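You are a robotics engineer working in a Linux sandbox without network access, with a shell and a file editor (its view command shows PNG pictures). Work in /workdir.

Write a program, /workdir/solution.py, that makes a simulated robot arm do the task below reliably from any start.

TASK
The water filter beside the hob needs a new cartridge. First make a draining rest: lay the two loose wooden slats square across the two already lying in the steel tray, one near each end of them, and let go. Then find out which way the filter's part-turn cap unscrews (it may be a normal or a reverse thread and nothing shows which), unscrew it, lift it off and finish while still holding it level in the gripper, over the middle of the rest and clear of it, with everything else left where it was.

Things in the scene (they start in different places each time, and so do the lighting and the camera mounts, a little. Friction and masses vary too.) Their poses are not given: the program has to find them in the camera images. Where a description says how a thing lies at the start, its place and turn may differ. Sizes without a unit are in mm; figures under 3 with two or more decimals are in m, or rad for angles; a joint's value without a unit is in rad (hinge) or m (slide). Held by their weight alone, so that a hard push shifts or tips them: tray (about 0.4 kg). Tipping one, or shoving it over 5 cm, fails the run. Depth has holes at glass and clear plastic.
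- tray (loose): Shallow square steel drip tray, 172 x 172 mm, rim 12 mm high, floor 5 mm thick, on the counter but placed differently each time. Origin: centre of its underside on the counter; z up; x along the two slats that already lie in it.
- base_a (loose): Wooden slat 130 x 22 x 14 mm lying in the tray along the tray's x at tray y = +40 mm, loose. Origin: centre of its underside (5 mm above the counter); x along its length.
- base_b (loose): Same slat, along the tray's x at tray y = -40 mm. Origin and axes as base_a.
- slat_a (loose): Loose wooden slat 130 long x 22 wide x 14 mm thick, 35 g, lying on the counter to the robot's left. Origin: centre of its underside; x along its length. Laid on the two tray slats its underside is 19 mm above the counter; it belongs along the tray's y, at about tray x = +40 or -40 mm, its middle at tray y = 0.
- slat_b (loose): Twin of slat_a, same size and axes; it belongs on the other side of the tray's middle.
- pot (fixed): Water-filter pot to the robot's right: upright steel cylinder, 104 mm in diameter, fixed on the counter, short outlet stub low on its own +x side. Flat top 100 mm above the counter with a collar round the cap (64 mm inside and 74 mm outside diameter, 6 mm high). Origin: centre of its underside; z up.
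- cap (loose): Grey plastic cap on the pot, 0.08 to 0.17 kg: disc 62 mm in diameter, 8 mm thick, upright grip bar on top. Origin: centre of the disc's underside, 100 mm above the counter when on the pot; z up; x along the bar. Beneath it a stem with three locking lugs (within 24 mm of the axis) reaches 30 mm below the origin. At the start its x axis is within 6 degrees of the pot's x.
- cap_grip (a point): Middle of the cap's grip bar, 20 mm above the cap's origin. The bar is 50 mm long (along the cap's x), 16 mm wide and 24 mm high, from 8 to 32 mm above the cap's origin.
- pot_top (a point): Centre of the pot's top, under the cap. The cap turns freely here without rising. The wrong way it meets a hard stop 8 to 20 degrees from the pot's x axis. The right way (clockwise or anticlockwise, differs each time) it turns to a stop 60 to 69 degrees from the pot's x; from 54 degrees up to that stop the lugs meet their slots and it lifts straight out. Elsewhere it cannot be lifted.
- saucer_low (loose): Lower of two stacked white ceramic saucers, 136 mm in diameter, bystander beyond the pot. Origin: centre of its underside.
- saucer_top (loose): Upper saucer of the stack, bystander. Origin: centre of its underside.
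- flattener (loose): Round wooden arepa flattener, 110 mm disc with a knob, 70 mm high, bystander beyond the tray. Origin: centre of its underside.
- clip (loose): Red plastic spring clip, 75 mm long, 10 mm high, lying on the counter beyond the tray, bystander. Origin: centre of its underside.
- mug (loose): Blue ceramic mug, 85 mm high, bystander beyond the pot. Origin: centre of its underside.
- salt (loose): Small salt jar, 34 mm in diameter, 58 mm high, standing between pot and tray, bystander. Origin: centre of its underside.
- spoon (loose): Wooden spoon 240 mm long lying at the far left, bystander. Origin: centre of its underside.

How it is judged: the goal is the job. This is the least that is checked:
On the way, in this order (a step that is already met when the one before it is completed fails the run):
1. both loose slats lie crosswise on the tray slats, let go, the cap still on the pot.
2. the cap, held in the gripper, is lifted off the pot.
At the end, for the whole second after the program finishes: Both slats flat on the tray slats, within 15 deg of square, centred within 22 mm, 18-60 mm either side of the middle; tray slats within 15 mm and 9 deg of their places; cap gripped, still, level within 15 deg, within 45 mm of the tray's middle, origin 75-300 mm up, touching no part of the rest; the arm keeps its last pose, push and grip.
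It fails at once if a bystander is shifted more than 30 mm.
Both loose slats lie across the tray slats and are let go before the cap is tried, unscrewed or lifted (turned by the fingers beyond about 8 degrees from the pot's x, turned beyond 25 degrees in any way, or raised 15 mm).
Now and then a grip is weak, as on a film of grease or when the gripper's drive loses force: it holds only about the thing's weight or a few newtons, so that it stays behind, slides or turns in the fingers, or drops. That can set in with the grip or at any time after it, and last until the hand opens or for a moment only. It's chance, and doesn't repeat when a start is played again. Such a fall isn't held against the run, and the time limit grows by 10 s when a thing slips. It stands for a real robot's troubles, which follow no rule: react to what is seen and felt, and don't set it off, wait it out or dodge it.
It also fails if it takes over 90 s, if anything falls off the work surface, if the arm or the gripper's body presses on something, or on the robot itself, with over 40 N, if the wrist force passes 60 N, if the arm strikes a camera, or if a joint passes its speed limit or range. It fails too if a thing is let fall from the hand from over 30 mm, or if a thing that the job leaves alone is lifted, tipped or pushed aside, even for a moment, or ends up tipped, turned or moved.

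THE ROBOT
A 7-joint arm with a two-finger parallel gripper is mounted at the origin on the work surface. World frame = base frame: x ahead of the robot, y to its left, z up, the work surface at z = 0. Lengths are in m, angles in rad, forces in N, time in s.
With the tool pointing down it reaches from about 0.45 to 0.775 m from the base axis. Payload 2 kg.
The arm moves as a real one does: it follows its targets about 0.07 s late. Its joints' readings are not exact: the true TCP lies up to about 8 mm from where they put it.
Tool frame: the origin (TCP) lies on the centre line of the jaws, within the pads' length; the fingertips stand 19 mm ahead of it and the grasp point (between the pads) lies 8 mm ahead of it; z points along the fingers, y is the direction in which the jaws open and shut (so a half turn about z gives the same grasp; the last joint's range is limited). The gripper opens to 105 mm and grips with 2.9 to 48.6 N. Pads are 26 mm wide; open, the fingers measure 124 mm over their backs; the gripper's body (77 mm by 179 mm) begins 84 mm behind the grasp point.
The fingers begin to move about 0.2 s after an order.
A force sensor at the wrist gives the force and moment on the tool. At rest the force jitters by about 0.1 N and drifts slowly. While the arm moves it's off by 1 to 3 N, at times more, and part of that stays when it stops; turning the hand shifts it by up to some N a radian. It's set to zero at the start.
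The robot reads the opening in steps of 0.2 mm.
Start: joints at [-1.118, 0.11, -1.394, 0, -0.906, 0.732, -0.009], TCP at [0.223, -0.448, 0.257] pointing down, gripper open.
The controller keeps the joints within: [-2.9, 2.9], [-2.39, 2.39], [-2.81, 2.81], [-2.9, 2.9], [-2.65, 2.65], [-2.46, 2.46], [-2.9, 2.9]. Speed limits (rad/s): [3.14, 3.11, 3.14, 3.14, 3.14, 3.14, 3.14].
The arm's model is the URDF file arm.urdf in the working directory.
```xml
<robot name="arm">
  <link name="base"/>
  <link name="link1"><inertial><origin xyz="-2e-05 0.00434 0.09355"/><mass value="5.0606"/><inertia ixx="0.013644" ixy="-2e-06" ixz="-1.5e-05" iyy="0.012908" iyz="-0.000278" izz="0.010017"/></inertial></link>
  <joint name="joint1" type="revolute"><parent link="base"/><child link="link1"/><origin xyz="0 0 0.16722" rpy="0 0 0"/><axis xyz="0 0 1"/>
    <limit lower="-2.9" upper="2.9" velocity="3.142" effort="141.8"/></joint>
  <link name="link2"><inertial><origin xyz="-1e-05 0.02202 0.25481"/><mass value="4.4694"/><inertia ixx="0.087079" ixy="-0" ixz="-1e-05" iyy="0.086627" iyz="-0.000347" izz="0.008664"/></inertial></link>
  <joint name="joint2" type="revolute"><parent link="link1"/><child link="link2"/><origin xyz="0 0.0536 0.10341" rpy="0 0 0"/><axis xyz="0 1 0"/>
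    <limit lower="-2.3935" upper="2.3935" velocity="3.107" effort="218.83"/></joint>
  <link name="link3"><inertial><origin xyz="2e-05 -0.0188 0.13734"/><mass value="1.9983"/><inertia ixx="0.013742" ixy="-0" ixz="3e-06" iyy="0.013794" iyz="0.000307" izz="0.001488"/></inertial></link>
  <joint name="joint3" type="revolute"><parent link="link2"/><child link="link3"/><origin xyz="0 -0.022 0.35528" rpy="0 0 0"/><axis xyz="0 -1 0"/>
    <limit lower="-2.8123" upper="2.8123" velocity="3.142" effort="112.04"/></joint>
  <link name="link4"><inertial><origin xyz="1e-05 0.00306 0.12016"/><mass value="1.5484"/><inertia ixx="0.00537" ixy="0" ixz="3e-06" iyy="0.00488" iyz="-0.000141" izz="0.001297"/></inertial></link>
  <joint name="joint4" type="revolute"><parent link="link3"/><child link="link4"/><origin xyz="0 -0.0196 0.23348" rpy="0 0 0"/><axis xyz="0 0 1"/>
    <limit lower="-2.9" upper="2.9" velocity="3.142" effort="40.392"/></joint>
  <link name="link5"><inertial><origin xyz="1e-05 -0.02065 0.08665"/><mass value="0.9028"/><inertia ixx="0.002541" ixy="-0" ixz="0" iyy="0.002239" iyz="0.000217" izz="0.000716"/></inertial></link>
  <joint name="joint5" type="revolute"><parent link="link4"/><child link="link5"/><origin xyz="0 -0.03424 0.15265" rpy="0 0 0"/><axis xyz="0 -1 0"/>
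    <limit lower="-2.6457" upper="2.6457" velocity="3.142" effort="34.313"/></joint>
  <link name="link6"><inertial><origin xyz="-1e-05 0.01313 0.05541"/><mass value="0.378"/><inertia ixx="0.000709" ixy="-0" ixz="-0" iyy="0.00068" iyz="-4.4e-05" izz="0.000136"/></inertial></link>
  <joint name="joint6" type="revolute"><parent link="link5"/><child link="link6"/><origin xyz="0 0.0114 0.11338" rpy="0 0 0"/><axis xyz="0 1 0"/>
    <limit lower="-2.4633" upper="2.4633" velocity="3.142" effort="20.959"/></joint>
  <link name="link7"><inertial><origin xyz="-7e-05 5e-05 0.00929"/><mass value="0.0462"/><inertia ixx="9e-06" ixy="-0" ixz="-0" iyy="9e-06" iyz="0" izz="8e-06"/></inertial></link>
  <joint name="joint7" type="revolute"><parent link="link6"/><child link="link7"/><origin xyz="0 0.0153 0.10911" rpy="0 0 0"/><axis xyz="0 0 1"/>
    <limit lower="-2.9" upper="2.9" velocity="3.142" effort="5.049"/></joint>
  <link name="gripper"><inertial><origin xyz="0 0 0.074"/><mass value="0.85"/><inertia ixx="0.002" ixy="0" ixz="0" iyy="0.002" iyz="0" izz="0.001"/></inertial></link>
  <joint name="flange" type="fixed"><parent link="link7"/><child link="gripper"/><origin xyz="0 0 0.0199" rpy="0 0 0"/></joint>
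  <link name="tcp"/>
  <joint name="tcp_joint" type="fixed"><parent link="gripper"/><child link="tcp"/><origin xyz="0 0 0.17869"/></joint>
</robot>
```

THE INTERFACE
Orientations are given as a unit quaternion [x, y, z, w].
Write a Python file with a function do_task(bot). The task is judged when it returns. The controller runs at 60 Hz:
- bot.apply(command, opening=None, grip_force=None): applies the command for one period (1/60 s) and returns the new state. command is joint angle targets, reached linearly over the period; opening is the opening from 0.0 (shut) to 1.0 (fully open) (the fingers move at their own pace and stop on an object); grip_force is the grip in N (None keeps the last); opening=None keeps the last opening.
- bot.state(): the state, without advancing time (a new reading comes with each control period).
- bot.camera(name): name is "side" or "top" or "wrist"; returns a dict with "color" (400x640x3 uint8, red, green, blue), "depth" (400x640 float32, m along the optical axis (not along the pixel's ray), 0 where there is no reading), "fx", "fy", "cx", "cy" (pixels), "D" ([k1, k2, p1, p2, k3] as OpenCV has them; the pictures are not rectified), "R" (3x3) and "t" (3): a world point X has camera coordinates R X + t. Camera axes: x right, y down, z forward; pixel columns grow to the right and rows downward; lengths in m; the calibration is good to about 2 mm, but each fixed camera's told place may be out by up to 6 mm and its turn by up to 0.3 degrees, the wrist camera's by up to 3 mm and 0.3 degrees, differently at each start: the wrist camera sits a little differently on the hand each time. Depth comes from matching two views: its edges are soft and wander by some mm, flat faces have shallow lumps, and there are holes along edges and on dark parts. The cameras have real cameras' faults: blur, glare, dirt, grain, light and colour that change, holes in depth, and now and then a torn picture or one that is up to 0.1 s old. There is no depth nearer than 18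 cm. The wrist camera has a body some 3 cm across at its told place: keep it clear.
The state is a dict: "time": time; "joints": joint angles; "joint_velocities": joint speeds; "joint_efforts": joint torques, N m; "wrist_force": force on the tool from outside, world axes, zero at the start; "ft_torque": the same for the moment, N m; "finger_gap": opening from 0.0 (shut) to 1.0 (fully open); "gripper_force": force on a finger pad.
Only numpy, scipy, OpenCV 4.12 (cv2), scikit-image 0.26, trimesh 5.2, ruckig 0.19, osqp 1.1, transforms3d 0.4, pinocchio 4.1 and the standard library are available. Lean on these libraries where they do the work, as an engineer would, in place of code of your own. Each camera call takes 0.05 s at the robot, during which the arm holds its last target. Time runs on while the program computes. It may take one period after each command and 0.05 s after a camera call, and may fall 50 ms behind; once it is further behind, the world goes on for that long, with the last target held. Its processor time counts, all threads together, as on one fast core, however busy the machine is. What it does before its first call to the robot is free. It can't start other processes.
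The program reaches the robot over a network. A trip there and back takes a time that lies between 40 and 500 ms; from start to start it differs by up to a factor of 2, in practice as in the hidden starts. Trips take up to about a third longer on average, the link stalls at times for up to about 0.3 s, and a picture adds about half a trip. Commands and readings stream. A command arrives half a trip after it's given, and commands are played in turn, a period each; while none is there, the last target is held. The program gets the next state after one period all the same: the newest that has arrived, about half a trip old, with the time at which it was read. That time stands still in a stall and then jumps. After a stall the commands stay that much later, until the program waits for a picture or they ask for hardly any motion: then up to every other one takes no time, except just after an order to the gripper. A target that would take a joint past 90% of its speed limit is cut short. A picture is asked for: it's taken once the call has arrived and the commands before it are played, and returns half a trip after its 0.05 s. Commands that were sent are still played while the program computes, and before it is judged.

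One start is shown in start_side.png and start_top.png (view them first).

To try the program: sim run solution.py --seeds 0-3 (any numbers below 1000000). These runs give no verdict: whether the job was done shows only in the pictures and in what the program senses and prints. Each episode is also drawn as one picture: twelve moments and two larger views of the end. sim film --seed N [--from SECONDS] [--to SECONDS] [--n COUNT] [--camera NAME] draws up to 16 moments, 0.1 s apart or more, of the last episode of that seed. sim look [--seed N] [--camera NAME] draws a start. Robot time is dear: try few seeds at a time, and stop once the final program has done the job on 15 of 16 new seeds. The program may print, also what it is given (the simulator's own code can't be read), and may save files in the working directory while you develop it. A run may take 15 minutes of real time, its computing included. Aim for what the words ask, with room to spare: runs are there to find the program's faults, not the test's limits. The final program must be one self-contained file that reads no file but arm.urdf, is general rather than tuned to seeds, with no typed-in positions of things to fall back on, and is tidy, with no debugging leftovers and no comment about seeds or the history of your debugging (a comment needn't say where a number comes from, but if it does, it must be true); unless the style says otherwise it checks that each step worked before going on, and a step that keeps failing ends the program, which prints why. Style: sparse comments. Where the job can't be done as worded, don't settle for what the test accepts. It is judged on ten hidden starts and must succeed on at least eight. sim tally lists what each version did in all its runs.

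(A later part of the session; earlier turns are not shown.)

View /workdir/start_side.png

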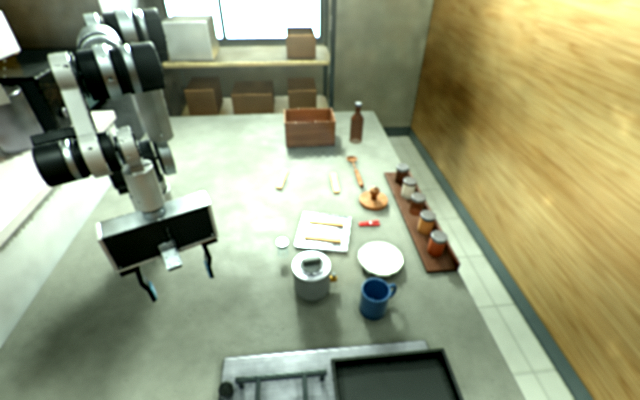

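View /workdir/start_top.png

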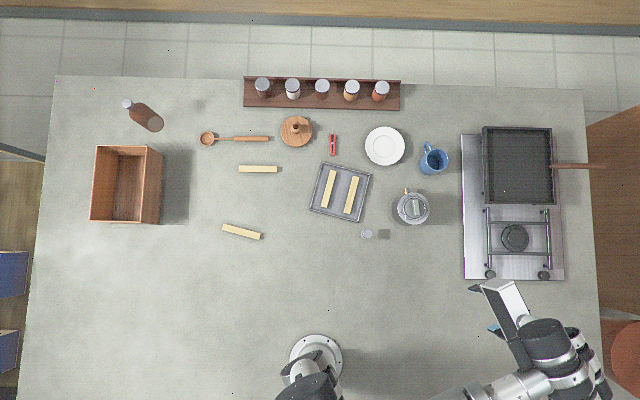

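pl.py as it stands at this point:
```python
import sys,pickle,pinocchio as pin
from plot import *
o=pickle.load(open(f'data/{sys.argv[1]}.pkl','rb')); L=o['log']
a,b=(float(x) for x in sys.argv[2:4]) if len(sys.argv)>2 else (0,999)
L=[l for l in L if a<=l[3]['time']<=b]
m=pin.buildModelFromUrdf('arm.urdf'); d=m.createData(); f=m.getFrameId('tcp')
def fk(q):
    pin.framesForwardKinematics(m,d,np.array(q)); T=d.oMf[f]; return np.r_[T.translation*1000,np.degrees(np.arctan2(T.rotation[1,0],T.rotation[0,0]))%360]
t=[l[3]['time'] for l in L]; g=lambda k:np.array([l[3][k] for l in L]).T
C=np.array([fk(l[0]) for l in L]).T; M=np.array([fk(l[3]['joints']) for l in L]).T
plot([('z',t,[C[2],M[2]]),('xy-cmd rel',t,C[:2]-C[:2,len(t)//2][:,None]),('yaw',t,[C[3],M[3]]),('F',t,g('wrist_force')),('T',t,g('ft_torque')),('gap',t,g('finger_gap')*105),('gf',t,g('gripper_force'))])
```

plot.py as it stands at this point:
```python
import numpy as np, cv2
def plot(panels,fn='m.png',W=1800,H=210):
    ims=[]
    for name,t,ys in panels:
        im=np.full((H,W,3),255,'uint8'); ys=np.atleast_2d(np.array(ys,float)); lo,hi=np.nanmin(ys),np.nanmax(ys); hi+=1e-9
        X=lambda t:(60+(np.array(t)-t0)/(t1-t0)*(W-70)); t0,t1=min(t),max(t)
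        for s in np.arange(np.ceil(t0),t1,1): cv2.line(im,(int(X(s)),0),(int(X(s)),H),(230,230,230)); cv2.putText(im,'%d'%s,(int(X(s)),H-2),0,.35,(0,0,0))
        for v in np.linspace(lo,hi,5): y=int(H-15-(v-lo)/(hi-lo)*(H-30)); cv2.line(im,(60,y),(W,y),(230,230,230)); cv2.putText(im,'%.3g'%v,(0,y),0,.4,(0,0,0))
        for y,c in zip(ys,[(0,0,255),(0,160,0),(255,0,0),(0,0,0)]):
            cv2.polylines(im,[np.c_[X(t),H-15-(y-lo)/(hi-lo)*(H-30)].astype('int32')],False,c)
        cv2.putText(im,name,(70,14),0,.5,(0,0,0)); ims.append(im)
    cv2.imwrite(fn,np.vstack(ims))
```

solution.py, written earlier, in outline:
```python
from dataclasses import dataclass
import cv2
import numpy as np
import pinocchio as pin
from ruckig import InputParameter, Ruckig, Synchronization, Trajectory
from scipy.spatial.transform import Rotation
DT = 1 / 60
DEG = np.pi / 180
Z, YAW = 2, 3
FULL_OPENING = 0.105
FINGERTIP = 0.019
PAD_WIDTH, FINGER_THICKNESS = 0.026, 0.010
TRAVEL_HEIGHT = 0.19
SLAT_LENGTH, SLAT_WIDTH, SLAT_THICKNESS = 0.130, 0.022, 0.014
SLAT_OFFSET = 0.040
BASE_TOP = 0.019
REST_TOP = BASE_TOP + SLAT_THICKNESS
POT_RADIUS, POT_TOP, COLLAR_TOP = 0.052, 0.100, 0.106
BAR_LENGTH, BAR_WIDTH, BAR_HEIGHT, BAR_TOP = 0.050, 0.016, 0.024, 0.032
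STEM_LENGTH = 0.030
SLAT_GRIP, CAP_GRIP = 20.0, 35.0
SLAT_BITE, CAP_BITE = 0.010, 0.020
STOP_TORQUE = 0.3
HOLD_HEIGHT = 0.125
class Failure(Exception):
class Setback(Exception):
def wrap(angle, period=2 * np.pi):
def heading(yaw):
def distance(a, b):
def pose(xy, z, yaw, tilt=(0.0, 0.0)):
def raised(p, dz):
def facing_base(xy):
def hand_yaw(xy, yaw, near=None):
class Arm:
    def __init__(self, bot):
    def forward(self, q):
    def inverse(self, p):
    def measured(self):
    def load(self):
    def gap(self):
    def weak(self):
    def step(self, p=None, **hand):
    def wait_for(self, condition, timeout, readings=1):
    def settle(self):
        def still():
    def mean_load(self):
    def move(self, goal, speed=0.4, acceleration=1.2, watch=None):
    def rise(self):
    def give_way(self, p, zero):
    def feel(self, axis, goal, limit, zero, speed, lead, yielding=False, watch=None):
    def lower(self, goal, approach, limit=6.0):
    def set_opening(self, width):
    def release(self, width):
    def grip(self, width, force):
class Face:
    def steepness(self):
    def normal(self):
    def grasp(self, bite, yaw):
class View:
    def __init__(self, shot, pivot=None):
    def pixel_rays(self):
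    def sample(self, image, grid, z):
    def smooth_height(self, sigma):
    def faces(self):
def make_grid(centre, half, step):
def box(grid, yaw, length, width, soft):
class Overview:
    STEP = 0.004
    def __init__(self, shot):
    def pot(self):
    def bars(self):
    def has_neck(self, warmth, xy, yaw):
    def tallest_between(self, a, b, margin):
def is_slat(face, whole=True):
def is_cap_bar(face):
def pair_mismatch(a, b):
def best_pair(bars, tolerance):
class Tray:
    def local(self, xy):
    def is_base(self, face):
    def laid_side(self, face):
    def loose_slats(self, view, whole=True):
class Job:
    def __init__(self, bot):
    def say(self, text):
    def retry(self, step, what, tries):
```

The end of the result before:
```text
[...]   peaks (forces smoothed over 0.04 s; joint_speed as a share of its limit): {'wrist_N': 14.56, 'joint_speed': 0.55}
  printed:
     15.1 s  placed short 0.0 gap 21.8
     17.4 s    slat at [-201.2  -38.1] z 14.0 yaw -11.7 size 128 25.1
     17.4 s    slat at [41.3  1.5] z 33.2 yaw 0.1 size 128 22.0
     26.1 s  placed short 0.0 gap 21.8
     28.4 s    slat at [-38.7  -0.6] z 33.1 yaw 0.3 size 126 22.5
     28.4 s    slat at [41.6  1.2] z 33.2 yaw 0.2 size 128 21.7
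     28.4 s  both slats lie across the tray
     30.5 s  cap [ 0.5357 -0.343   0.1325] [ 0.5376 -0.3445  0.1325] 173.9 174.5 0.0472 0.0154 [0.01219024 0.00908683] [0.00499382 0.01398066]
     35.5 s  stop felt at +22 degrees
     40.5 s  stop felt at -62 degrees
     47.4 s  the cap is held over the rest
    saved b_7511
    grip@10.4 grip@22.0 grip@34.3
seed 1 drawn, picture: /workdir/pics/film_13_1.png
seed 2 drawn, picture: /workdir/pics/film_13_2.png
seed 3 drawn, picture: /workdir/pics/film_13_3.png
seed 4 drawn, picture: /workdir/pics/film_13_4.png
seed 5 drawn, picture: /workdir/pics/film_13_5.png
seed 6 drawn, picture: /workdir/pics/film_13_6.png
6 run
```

```bash
cd /workdir; cat > p2_task.py <<'E'

def do_task(bot):
    j=Job(bot); j.find_pot_and_tray(); arm=j.arm
    frac=[0.25,0.5,0.8][int(j.pot[0]*1e3/4)%3]
    orig=arm.move; st={}
    def move(goal,speed=0.4,acceleration=1.2,watch=None):
        if watch and distance(goal,arm.pose)>.1:
            d0=distance(goal,arm.pose)
            def w():
                if 'at' not in st and distance(goal,arm.pose)<d0*(1-frac): st['at']=arm.pose.copy(); arm.set_opening(.022)
            orig(goal,speed,acceleration,w); raise Failure('x')
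        orig(goal,speed,acceleration,watch)
    arm.move=move
    try: j.take_cap()
    except Failure: pass
    print(frac,st)
    j.look(st['at'][:2]+[0,.03],4.7); j.look(st['at'][:2]+[0,.03],3.3,0.03,.13+.05)
E
(cat solution.py p2_task.py; echo "TAG='d'"; cat rec.py) > dev.py; sim run dev.py --seeds 7-10
```

```text
seed 7: stopped at 14.94 s: the program stopped with an error, or used up its computing time (14.94 s, 0.42 s of it while the program computed)
  peaks (forces smoothed over 0.04 s; joint_speed as a share of its limit): {'wrist_N': 4.79, 'joint_speed': 0.73}
  printed:
    Traceback (most recent call last):
      File "/workdir/dev.py", line 764, in do_task
        try: _task(r)
             ~~~~~^^^
      File "/workdir/dev.py", line 747, in do_task
        try: j.take_cap()
             ~~~~~~~~~~^^
      File "/workdir/dev.py", line 694, in take_cap
        if self.turn_to_stop(start, zero) < 40 * DEG:
           ~~~~~~~~~~~~~~~~~^^^^^^^^^^^^^
      File "/workdir/dev.py", line 671, in turn_to_stop
        stop = arm.feel(YAW, goal, STOP_TORQUE, zero, speed=25 * DEG, lead=5 * DEG, yielding=True, watch=watch)
      File "/workdir/dev.py", line 199, in feel
        watch()
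        ~~~~~^^
      File "/workdir/dev.py", line 668, in watch
        raise Setback("the cap turns in the fingers")
    program.Setback: the cap turns in the fingers
      6.9 s  cap [ 0.4493 -0.2849  0.1313] [ 0.4549 -0.2867  0.1313] 162.9 161.6 0.0479 0.0150 [0.01406312 0.01139901] [0.00252563 0.01185616]
    saved d_2116
    grip@11.0 WEAK+3.32
seed 8: stopped at 12.92 s: the program stopped with an error, or used up its computing time (12.92 s, 0.42 s of it while the program computed)
  peaks (forces smoothed over 0.04 s; joint_speed as a share of its limit): {'wrist_N': 2.4, 'joint_speed': 0.53}
  printed:
    Traceback (most recent call last):
      File "/workdir/dev.py", line 764, in do_task
        try: _task(r)
             ~~~~~^^^
      File "/workdir/dev.py", line 747, in do_task
        try: j.take_cap()
             ~~~~~~~~~~^^
      File "/workdir/dev.py", line 694, in take_cap
        if self.turn_to_stop(start, zero) < 40 * DEG:
           ~~~~~~~~~~~~~~~~~^^^^^^^^^^^^^
      File "/workdir/dev.py", line 671, in turn_to_stop
        stop = arm.feel(YAW, goal, STOP_TORQUE, zero, speed=25 * DEG, lead=5 * DEG, yielding=True, watch=watch)
      File "/workdir/dev.py", line 199, in feel
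        watch()
        ~~~~~^^
      File "/workdir/dev.py", line 668, in watch
        raise Setback("the cap turns in the fingers")
    program.Setback: the cap turns in the fingers
      7.8 s  cap [ 0.5907 -0.3229  0.1318] [ 0.5952 -0.3236  0.1318] -163.6 -163.4 0.0480 0.0153 [0.01152146 0.01408833] [0.00440794 0.00995126]
    saved d_7307
    grip@11.4 WEAK+1.14
seed 9: ran (27.72 s, 0.42 s of it while the program computed)
  peaks (forces smoothed over 0.04 s; joint_speed as a share of its limit): {'wrist_N': 15.33, 'joint_speed': 0.62}
  printed:
      7.2 s  cap [ 0.4936 -0.3126  0.1315] [ 0.4943 -0.3139  0.1314] -161.4 -162.1 0.0471 0.0151 [0.00807566 0.01263013] [0.00885079 0.01066494]
     11.8 s  stop felt at +19 degrees
     16.1 s  stop felt at -65 degrees
    0.25 {'at': array([ 0.50884474, -0.23298176,  0.19561928,  2.38096798, -0.00669209,
           -0.0127809 ])}
    saved d_5731
    grip@10.7
seed 10: ran (25.77 s, 0.42 s of it while the program computed)
  peaks (forces smoothed over 0.04 s; joint_speed as a share of its limit): {'wrist_N': 8.23, 'joint_speed': 0.67}
  printed:
      7.4 s  cap [ 0.4573 -0.4092  0.1322] [ 0.4651 -0.4102  0.1322] 148.0 146.7 0.0474 0.0150 [0.0118007  0.00670639] [0.008927   0.01324949]
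     14.9 s  stop felt at +72 degrees
    0.25 {'at': array([ 0.48146208, -0.31326046,  0.19210778,  3.75212034, -0.00893457,
           -0.01044154])}
    saved d_8105
    grip@11.4
seed 7 drawn, picture: /workdir/pics/film_17_7.png
seed 8 drawn, picture: /workdir/pics/film_17_8.png
seed 9 drawn, picture: /workdir/pics/film_17_9.png
seed 10 drawn, picture: /workdir/pics/film_17_10.png
4 run
```

```bash
cd /workdir; python pl.py d_2116 10 16; cp m.png m1.png; cat > t6.py <<'E'
from solution import *
import pickle,sys
def cm(z,lo,hi):
    im=cv2.applyColorMap(np.clip((np.nan_to_num(z)-lo)/(hi-lo)*255,0,255).astype('uint8'),cv2.COLORMAP_TURBO); im[np.isnan(z)]=0; return im
rows=[]
for t in sys.argv[1:]:
    o=pickle.load(open(f'data/{t}.pkl','rb'))
    for n,k,c in o['pics'][-2:]:
        v=View(c); rows.append(cv2.resize(np.hstack([c['color'][:210,160:480,::-1],cm(v.height,0,.08)[:210,160:480]]),None,fx=2,fy=2))
cv2.imwrite('m.png',np.vstack(rows))
E
python t6.py d_5731 d_8105; sim film --seed 9 --from 22.3 --to 24 --n 12 --camera side
```

View /workdir/m1.png

View /workdir/m.png

```text
picture: /workdir/pics/part_0_9.png
```

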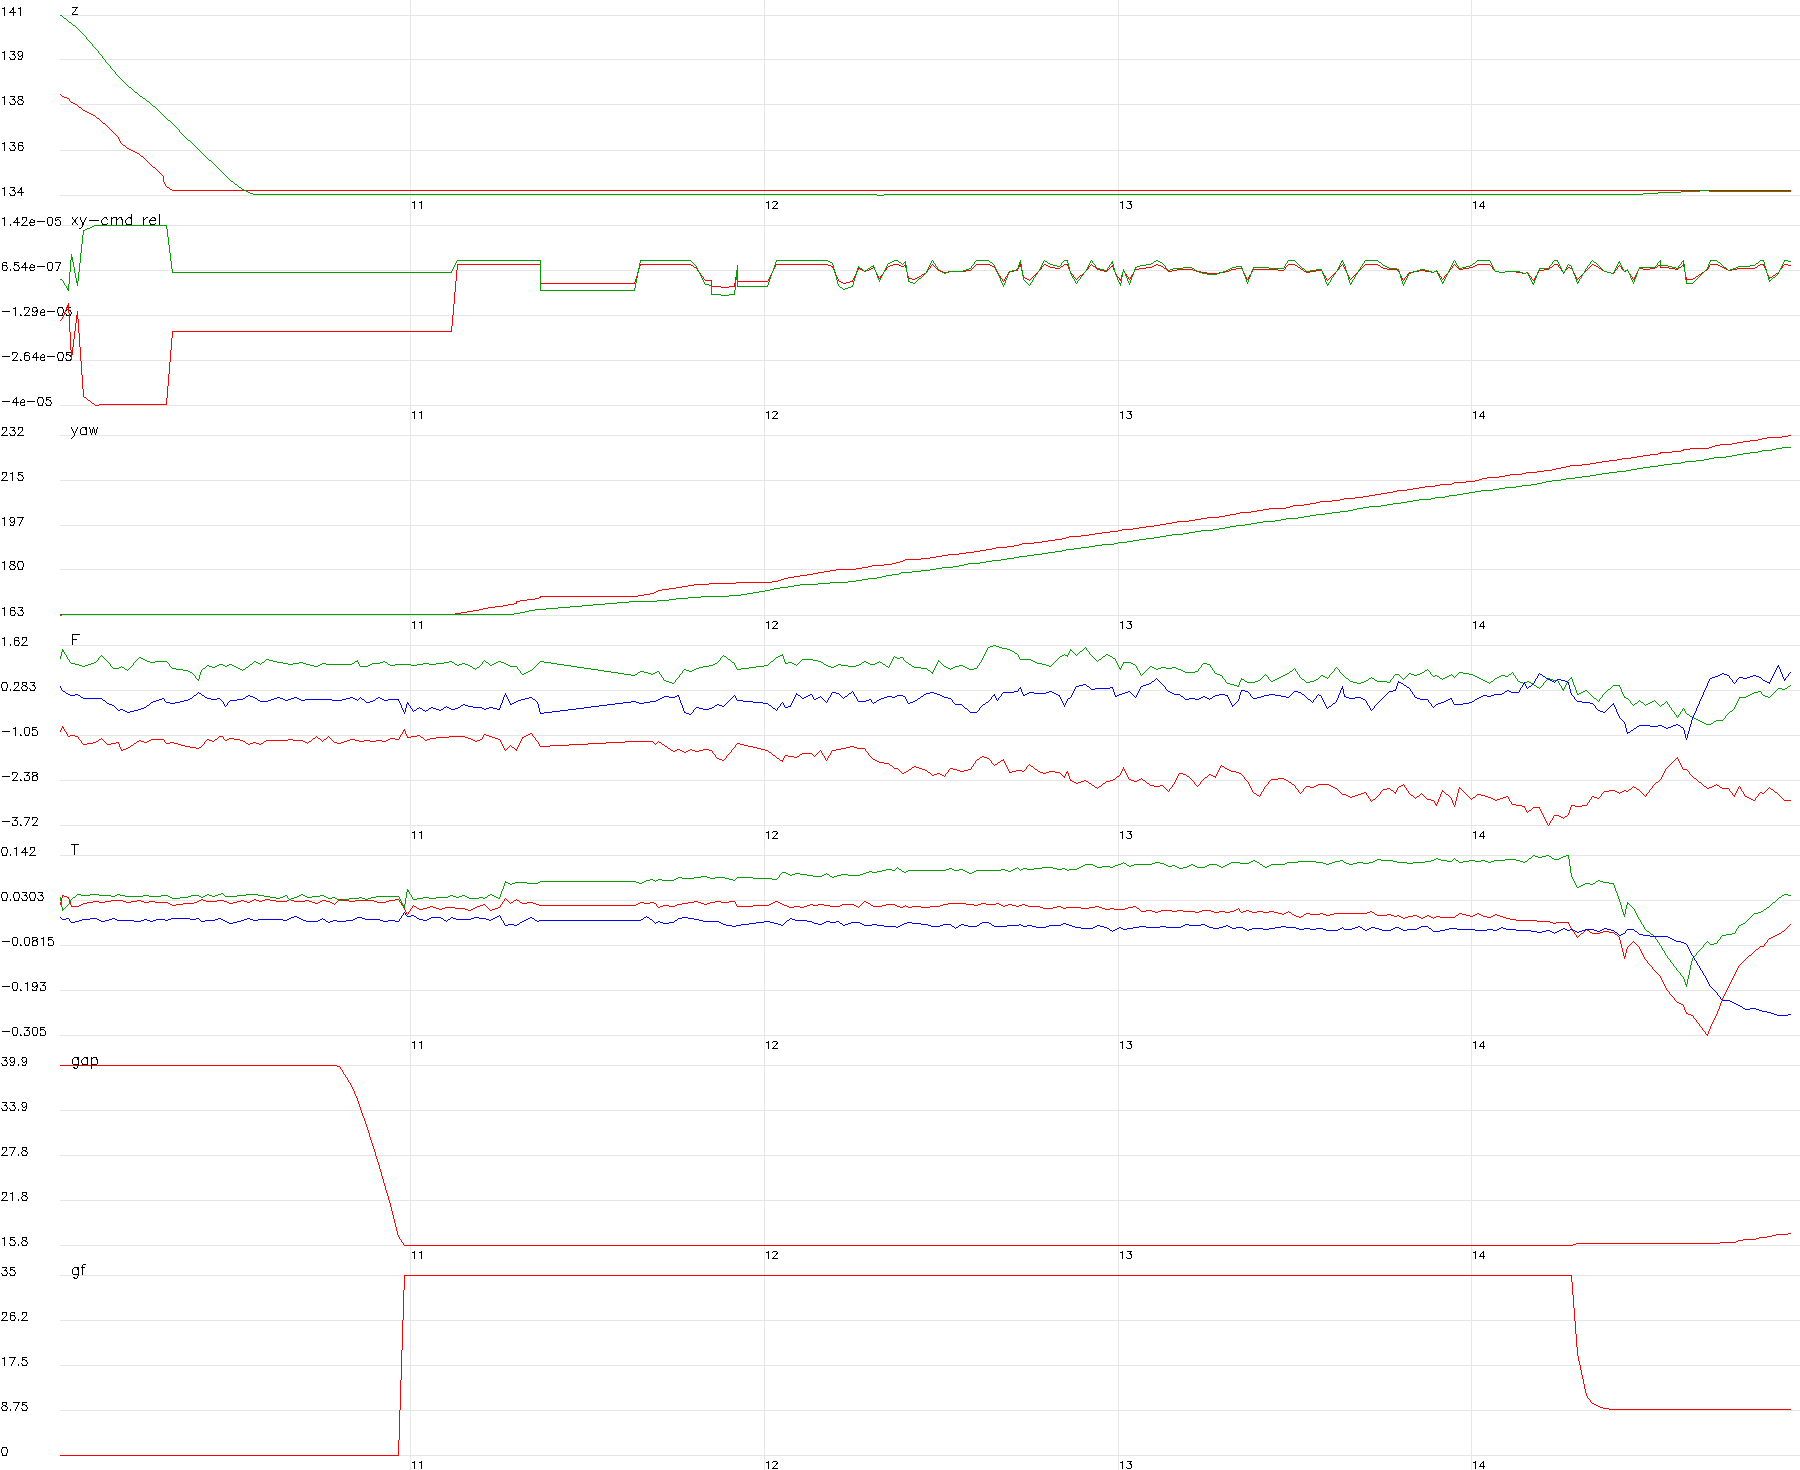

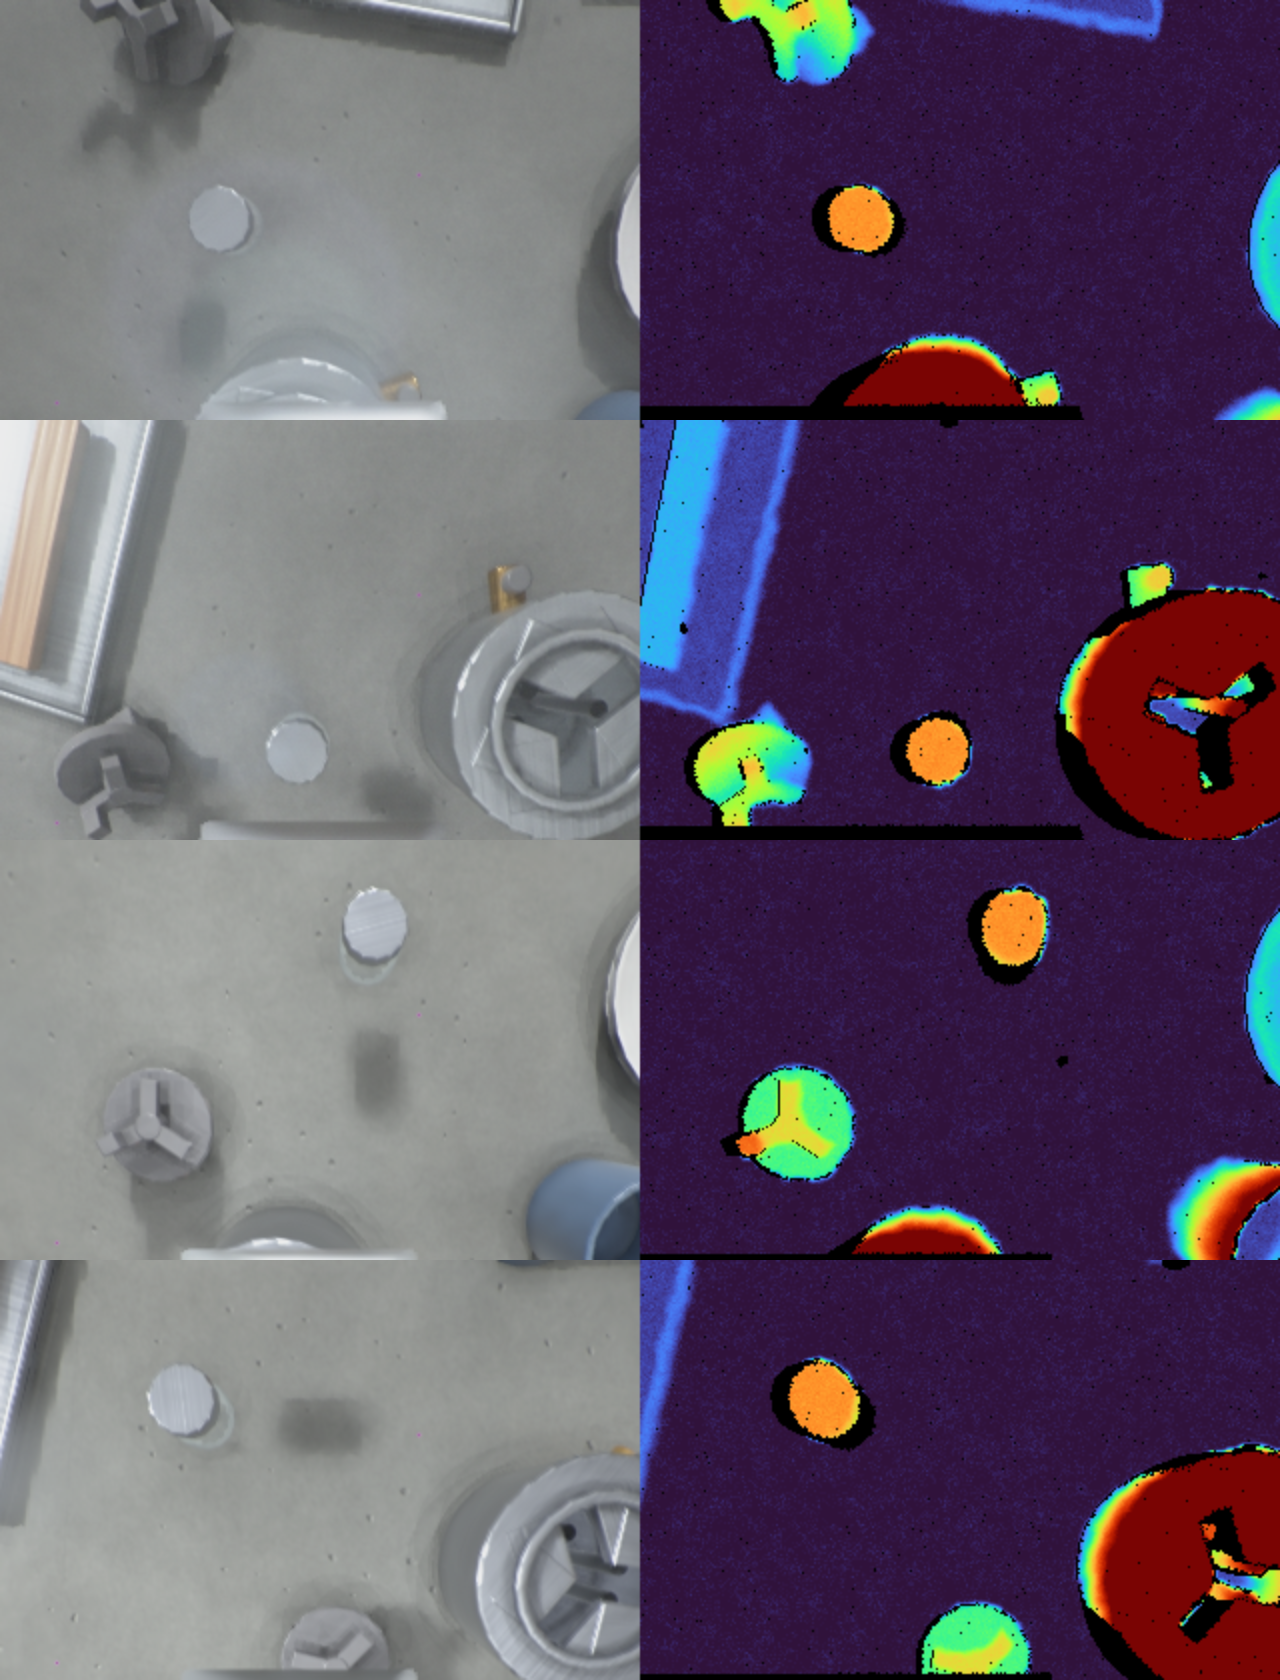

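```bash
cd /workdir; cat > t7.py <<'E'
import pickle,sys,numpy as np
from plot import *
from solution import *
P=[]
for t in sys.argv[1:]:
    L=pickle.load(open(f'data/{t}.pkl','rb'))['log']
    k=max(i for i,l in enumerate(L) if l[1]==0); L=L[k-5:]
    F=np.array([np.r_[l[3]['wrist_force'],10*l[3]['ft_torque'][2]] for l in L]); F-=F[:5].mean(0)
    P.append((t,[l[3]['time'] for l in L],F.T))
plot(P)
class B:
    def state(s): return {'joints':np.array([-1.118, 0.11, -1.394, 0, -0.906, 0.732, -0.009])}
for z in (.02,.1,.2,.23):
    for d in (1,-1):
        a=Arm(B()); p=a.pose.copy()
        for s in np.linspace(0,1,50): a.q=a.inverse(p+(pose((.5,0),z,4.7)-p)*s)
        for r in np.arange(.5,.5+d*.4,d*.005):
            try: a.q=a.inverse(pose((r,0),z,4.7))
            except Failure: break
            if abs(r-.3)<.001 or abs(r-.72)<.001: print('   ',round(r,2),a.q.round(2))
        print(z,round(r,3))
E
python t7.py b_5166 b_0766 b_9202 b_9091 b_0501 b_7511
```

View /workdir/m.png

```text
    0.72 [-0.01  0.89 -0.88 -0.   -0.76  0.62 -1.56]
0.02 0.81
    0.3 [-0.01 -0.26 -2.33 -0.   -0.59  0.48 -1.57]
0.02 0.105
    0.72 [-0.01  0.83 -0.78  0.   -0.85  0.69 -1.56]
0.1 0.8
    0.3 [-0.01 -0.4  -2.22 -0.   -0.73  0.59 -1.57]
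0.1 0.105
    0.72 [-0.01  0.82 -0.55  0.   -0.98  0.79 -1.56]
0.2 0.765
    0.3 [-0.01 -0.47 -2.02 -0.   -0.88  0.71 -1.57]
0.2 0.105
    0.72 [-0.01  0.84 -0.44  0.   -1.03  0.83 -1.56]
0.23 0.755
    0.3 [-0.01 -0.47 -1.95 -0.   -0.92  0.74 -1.57]
0.23 0.105
```

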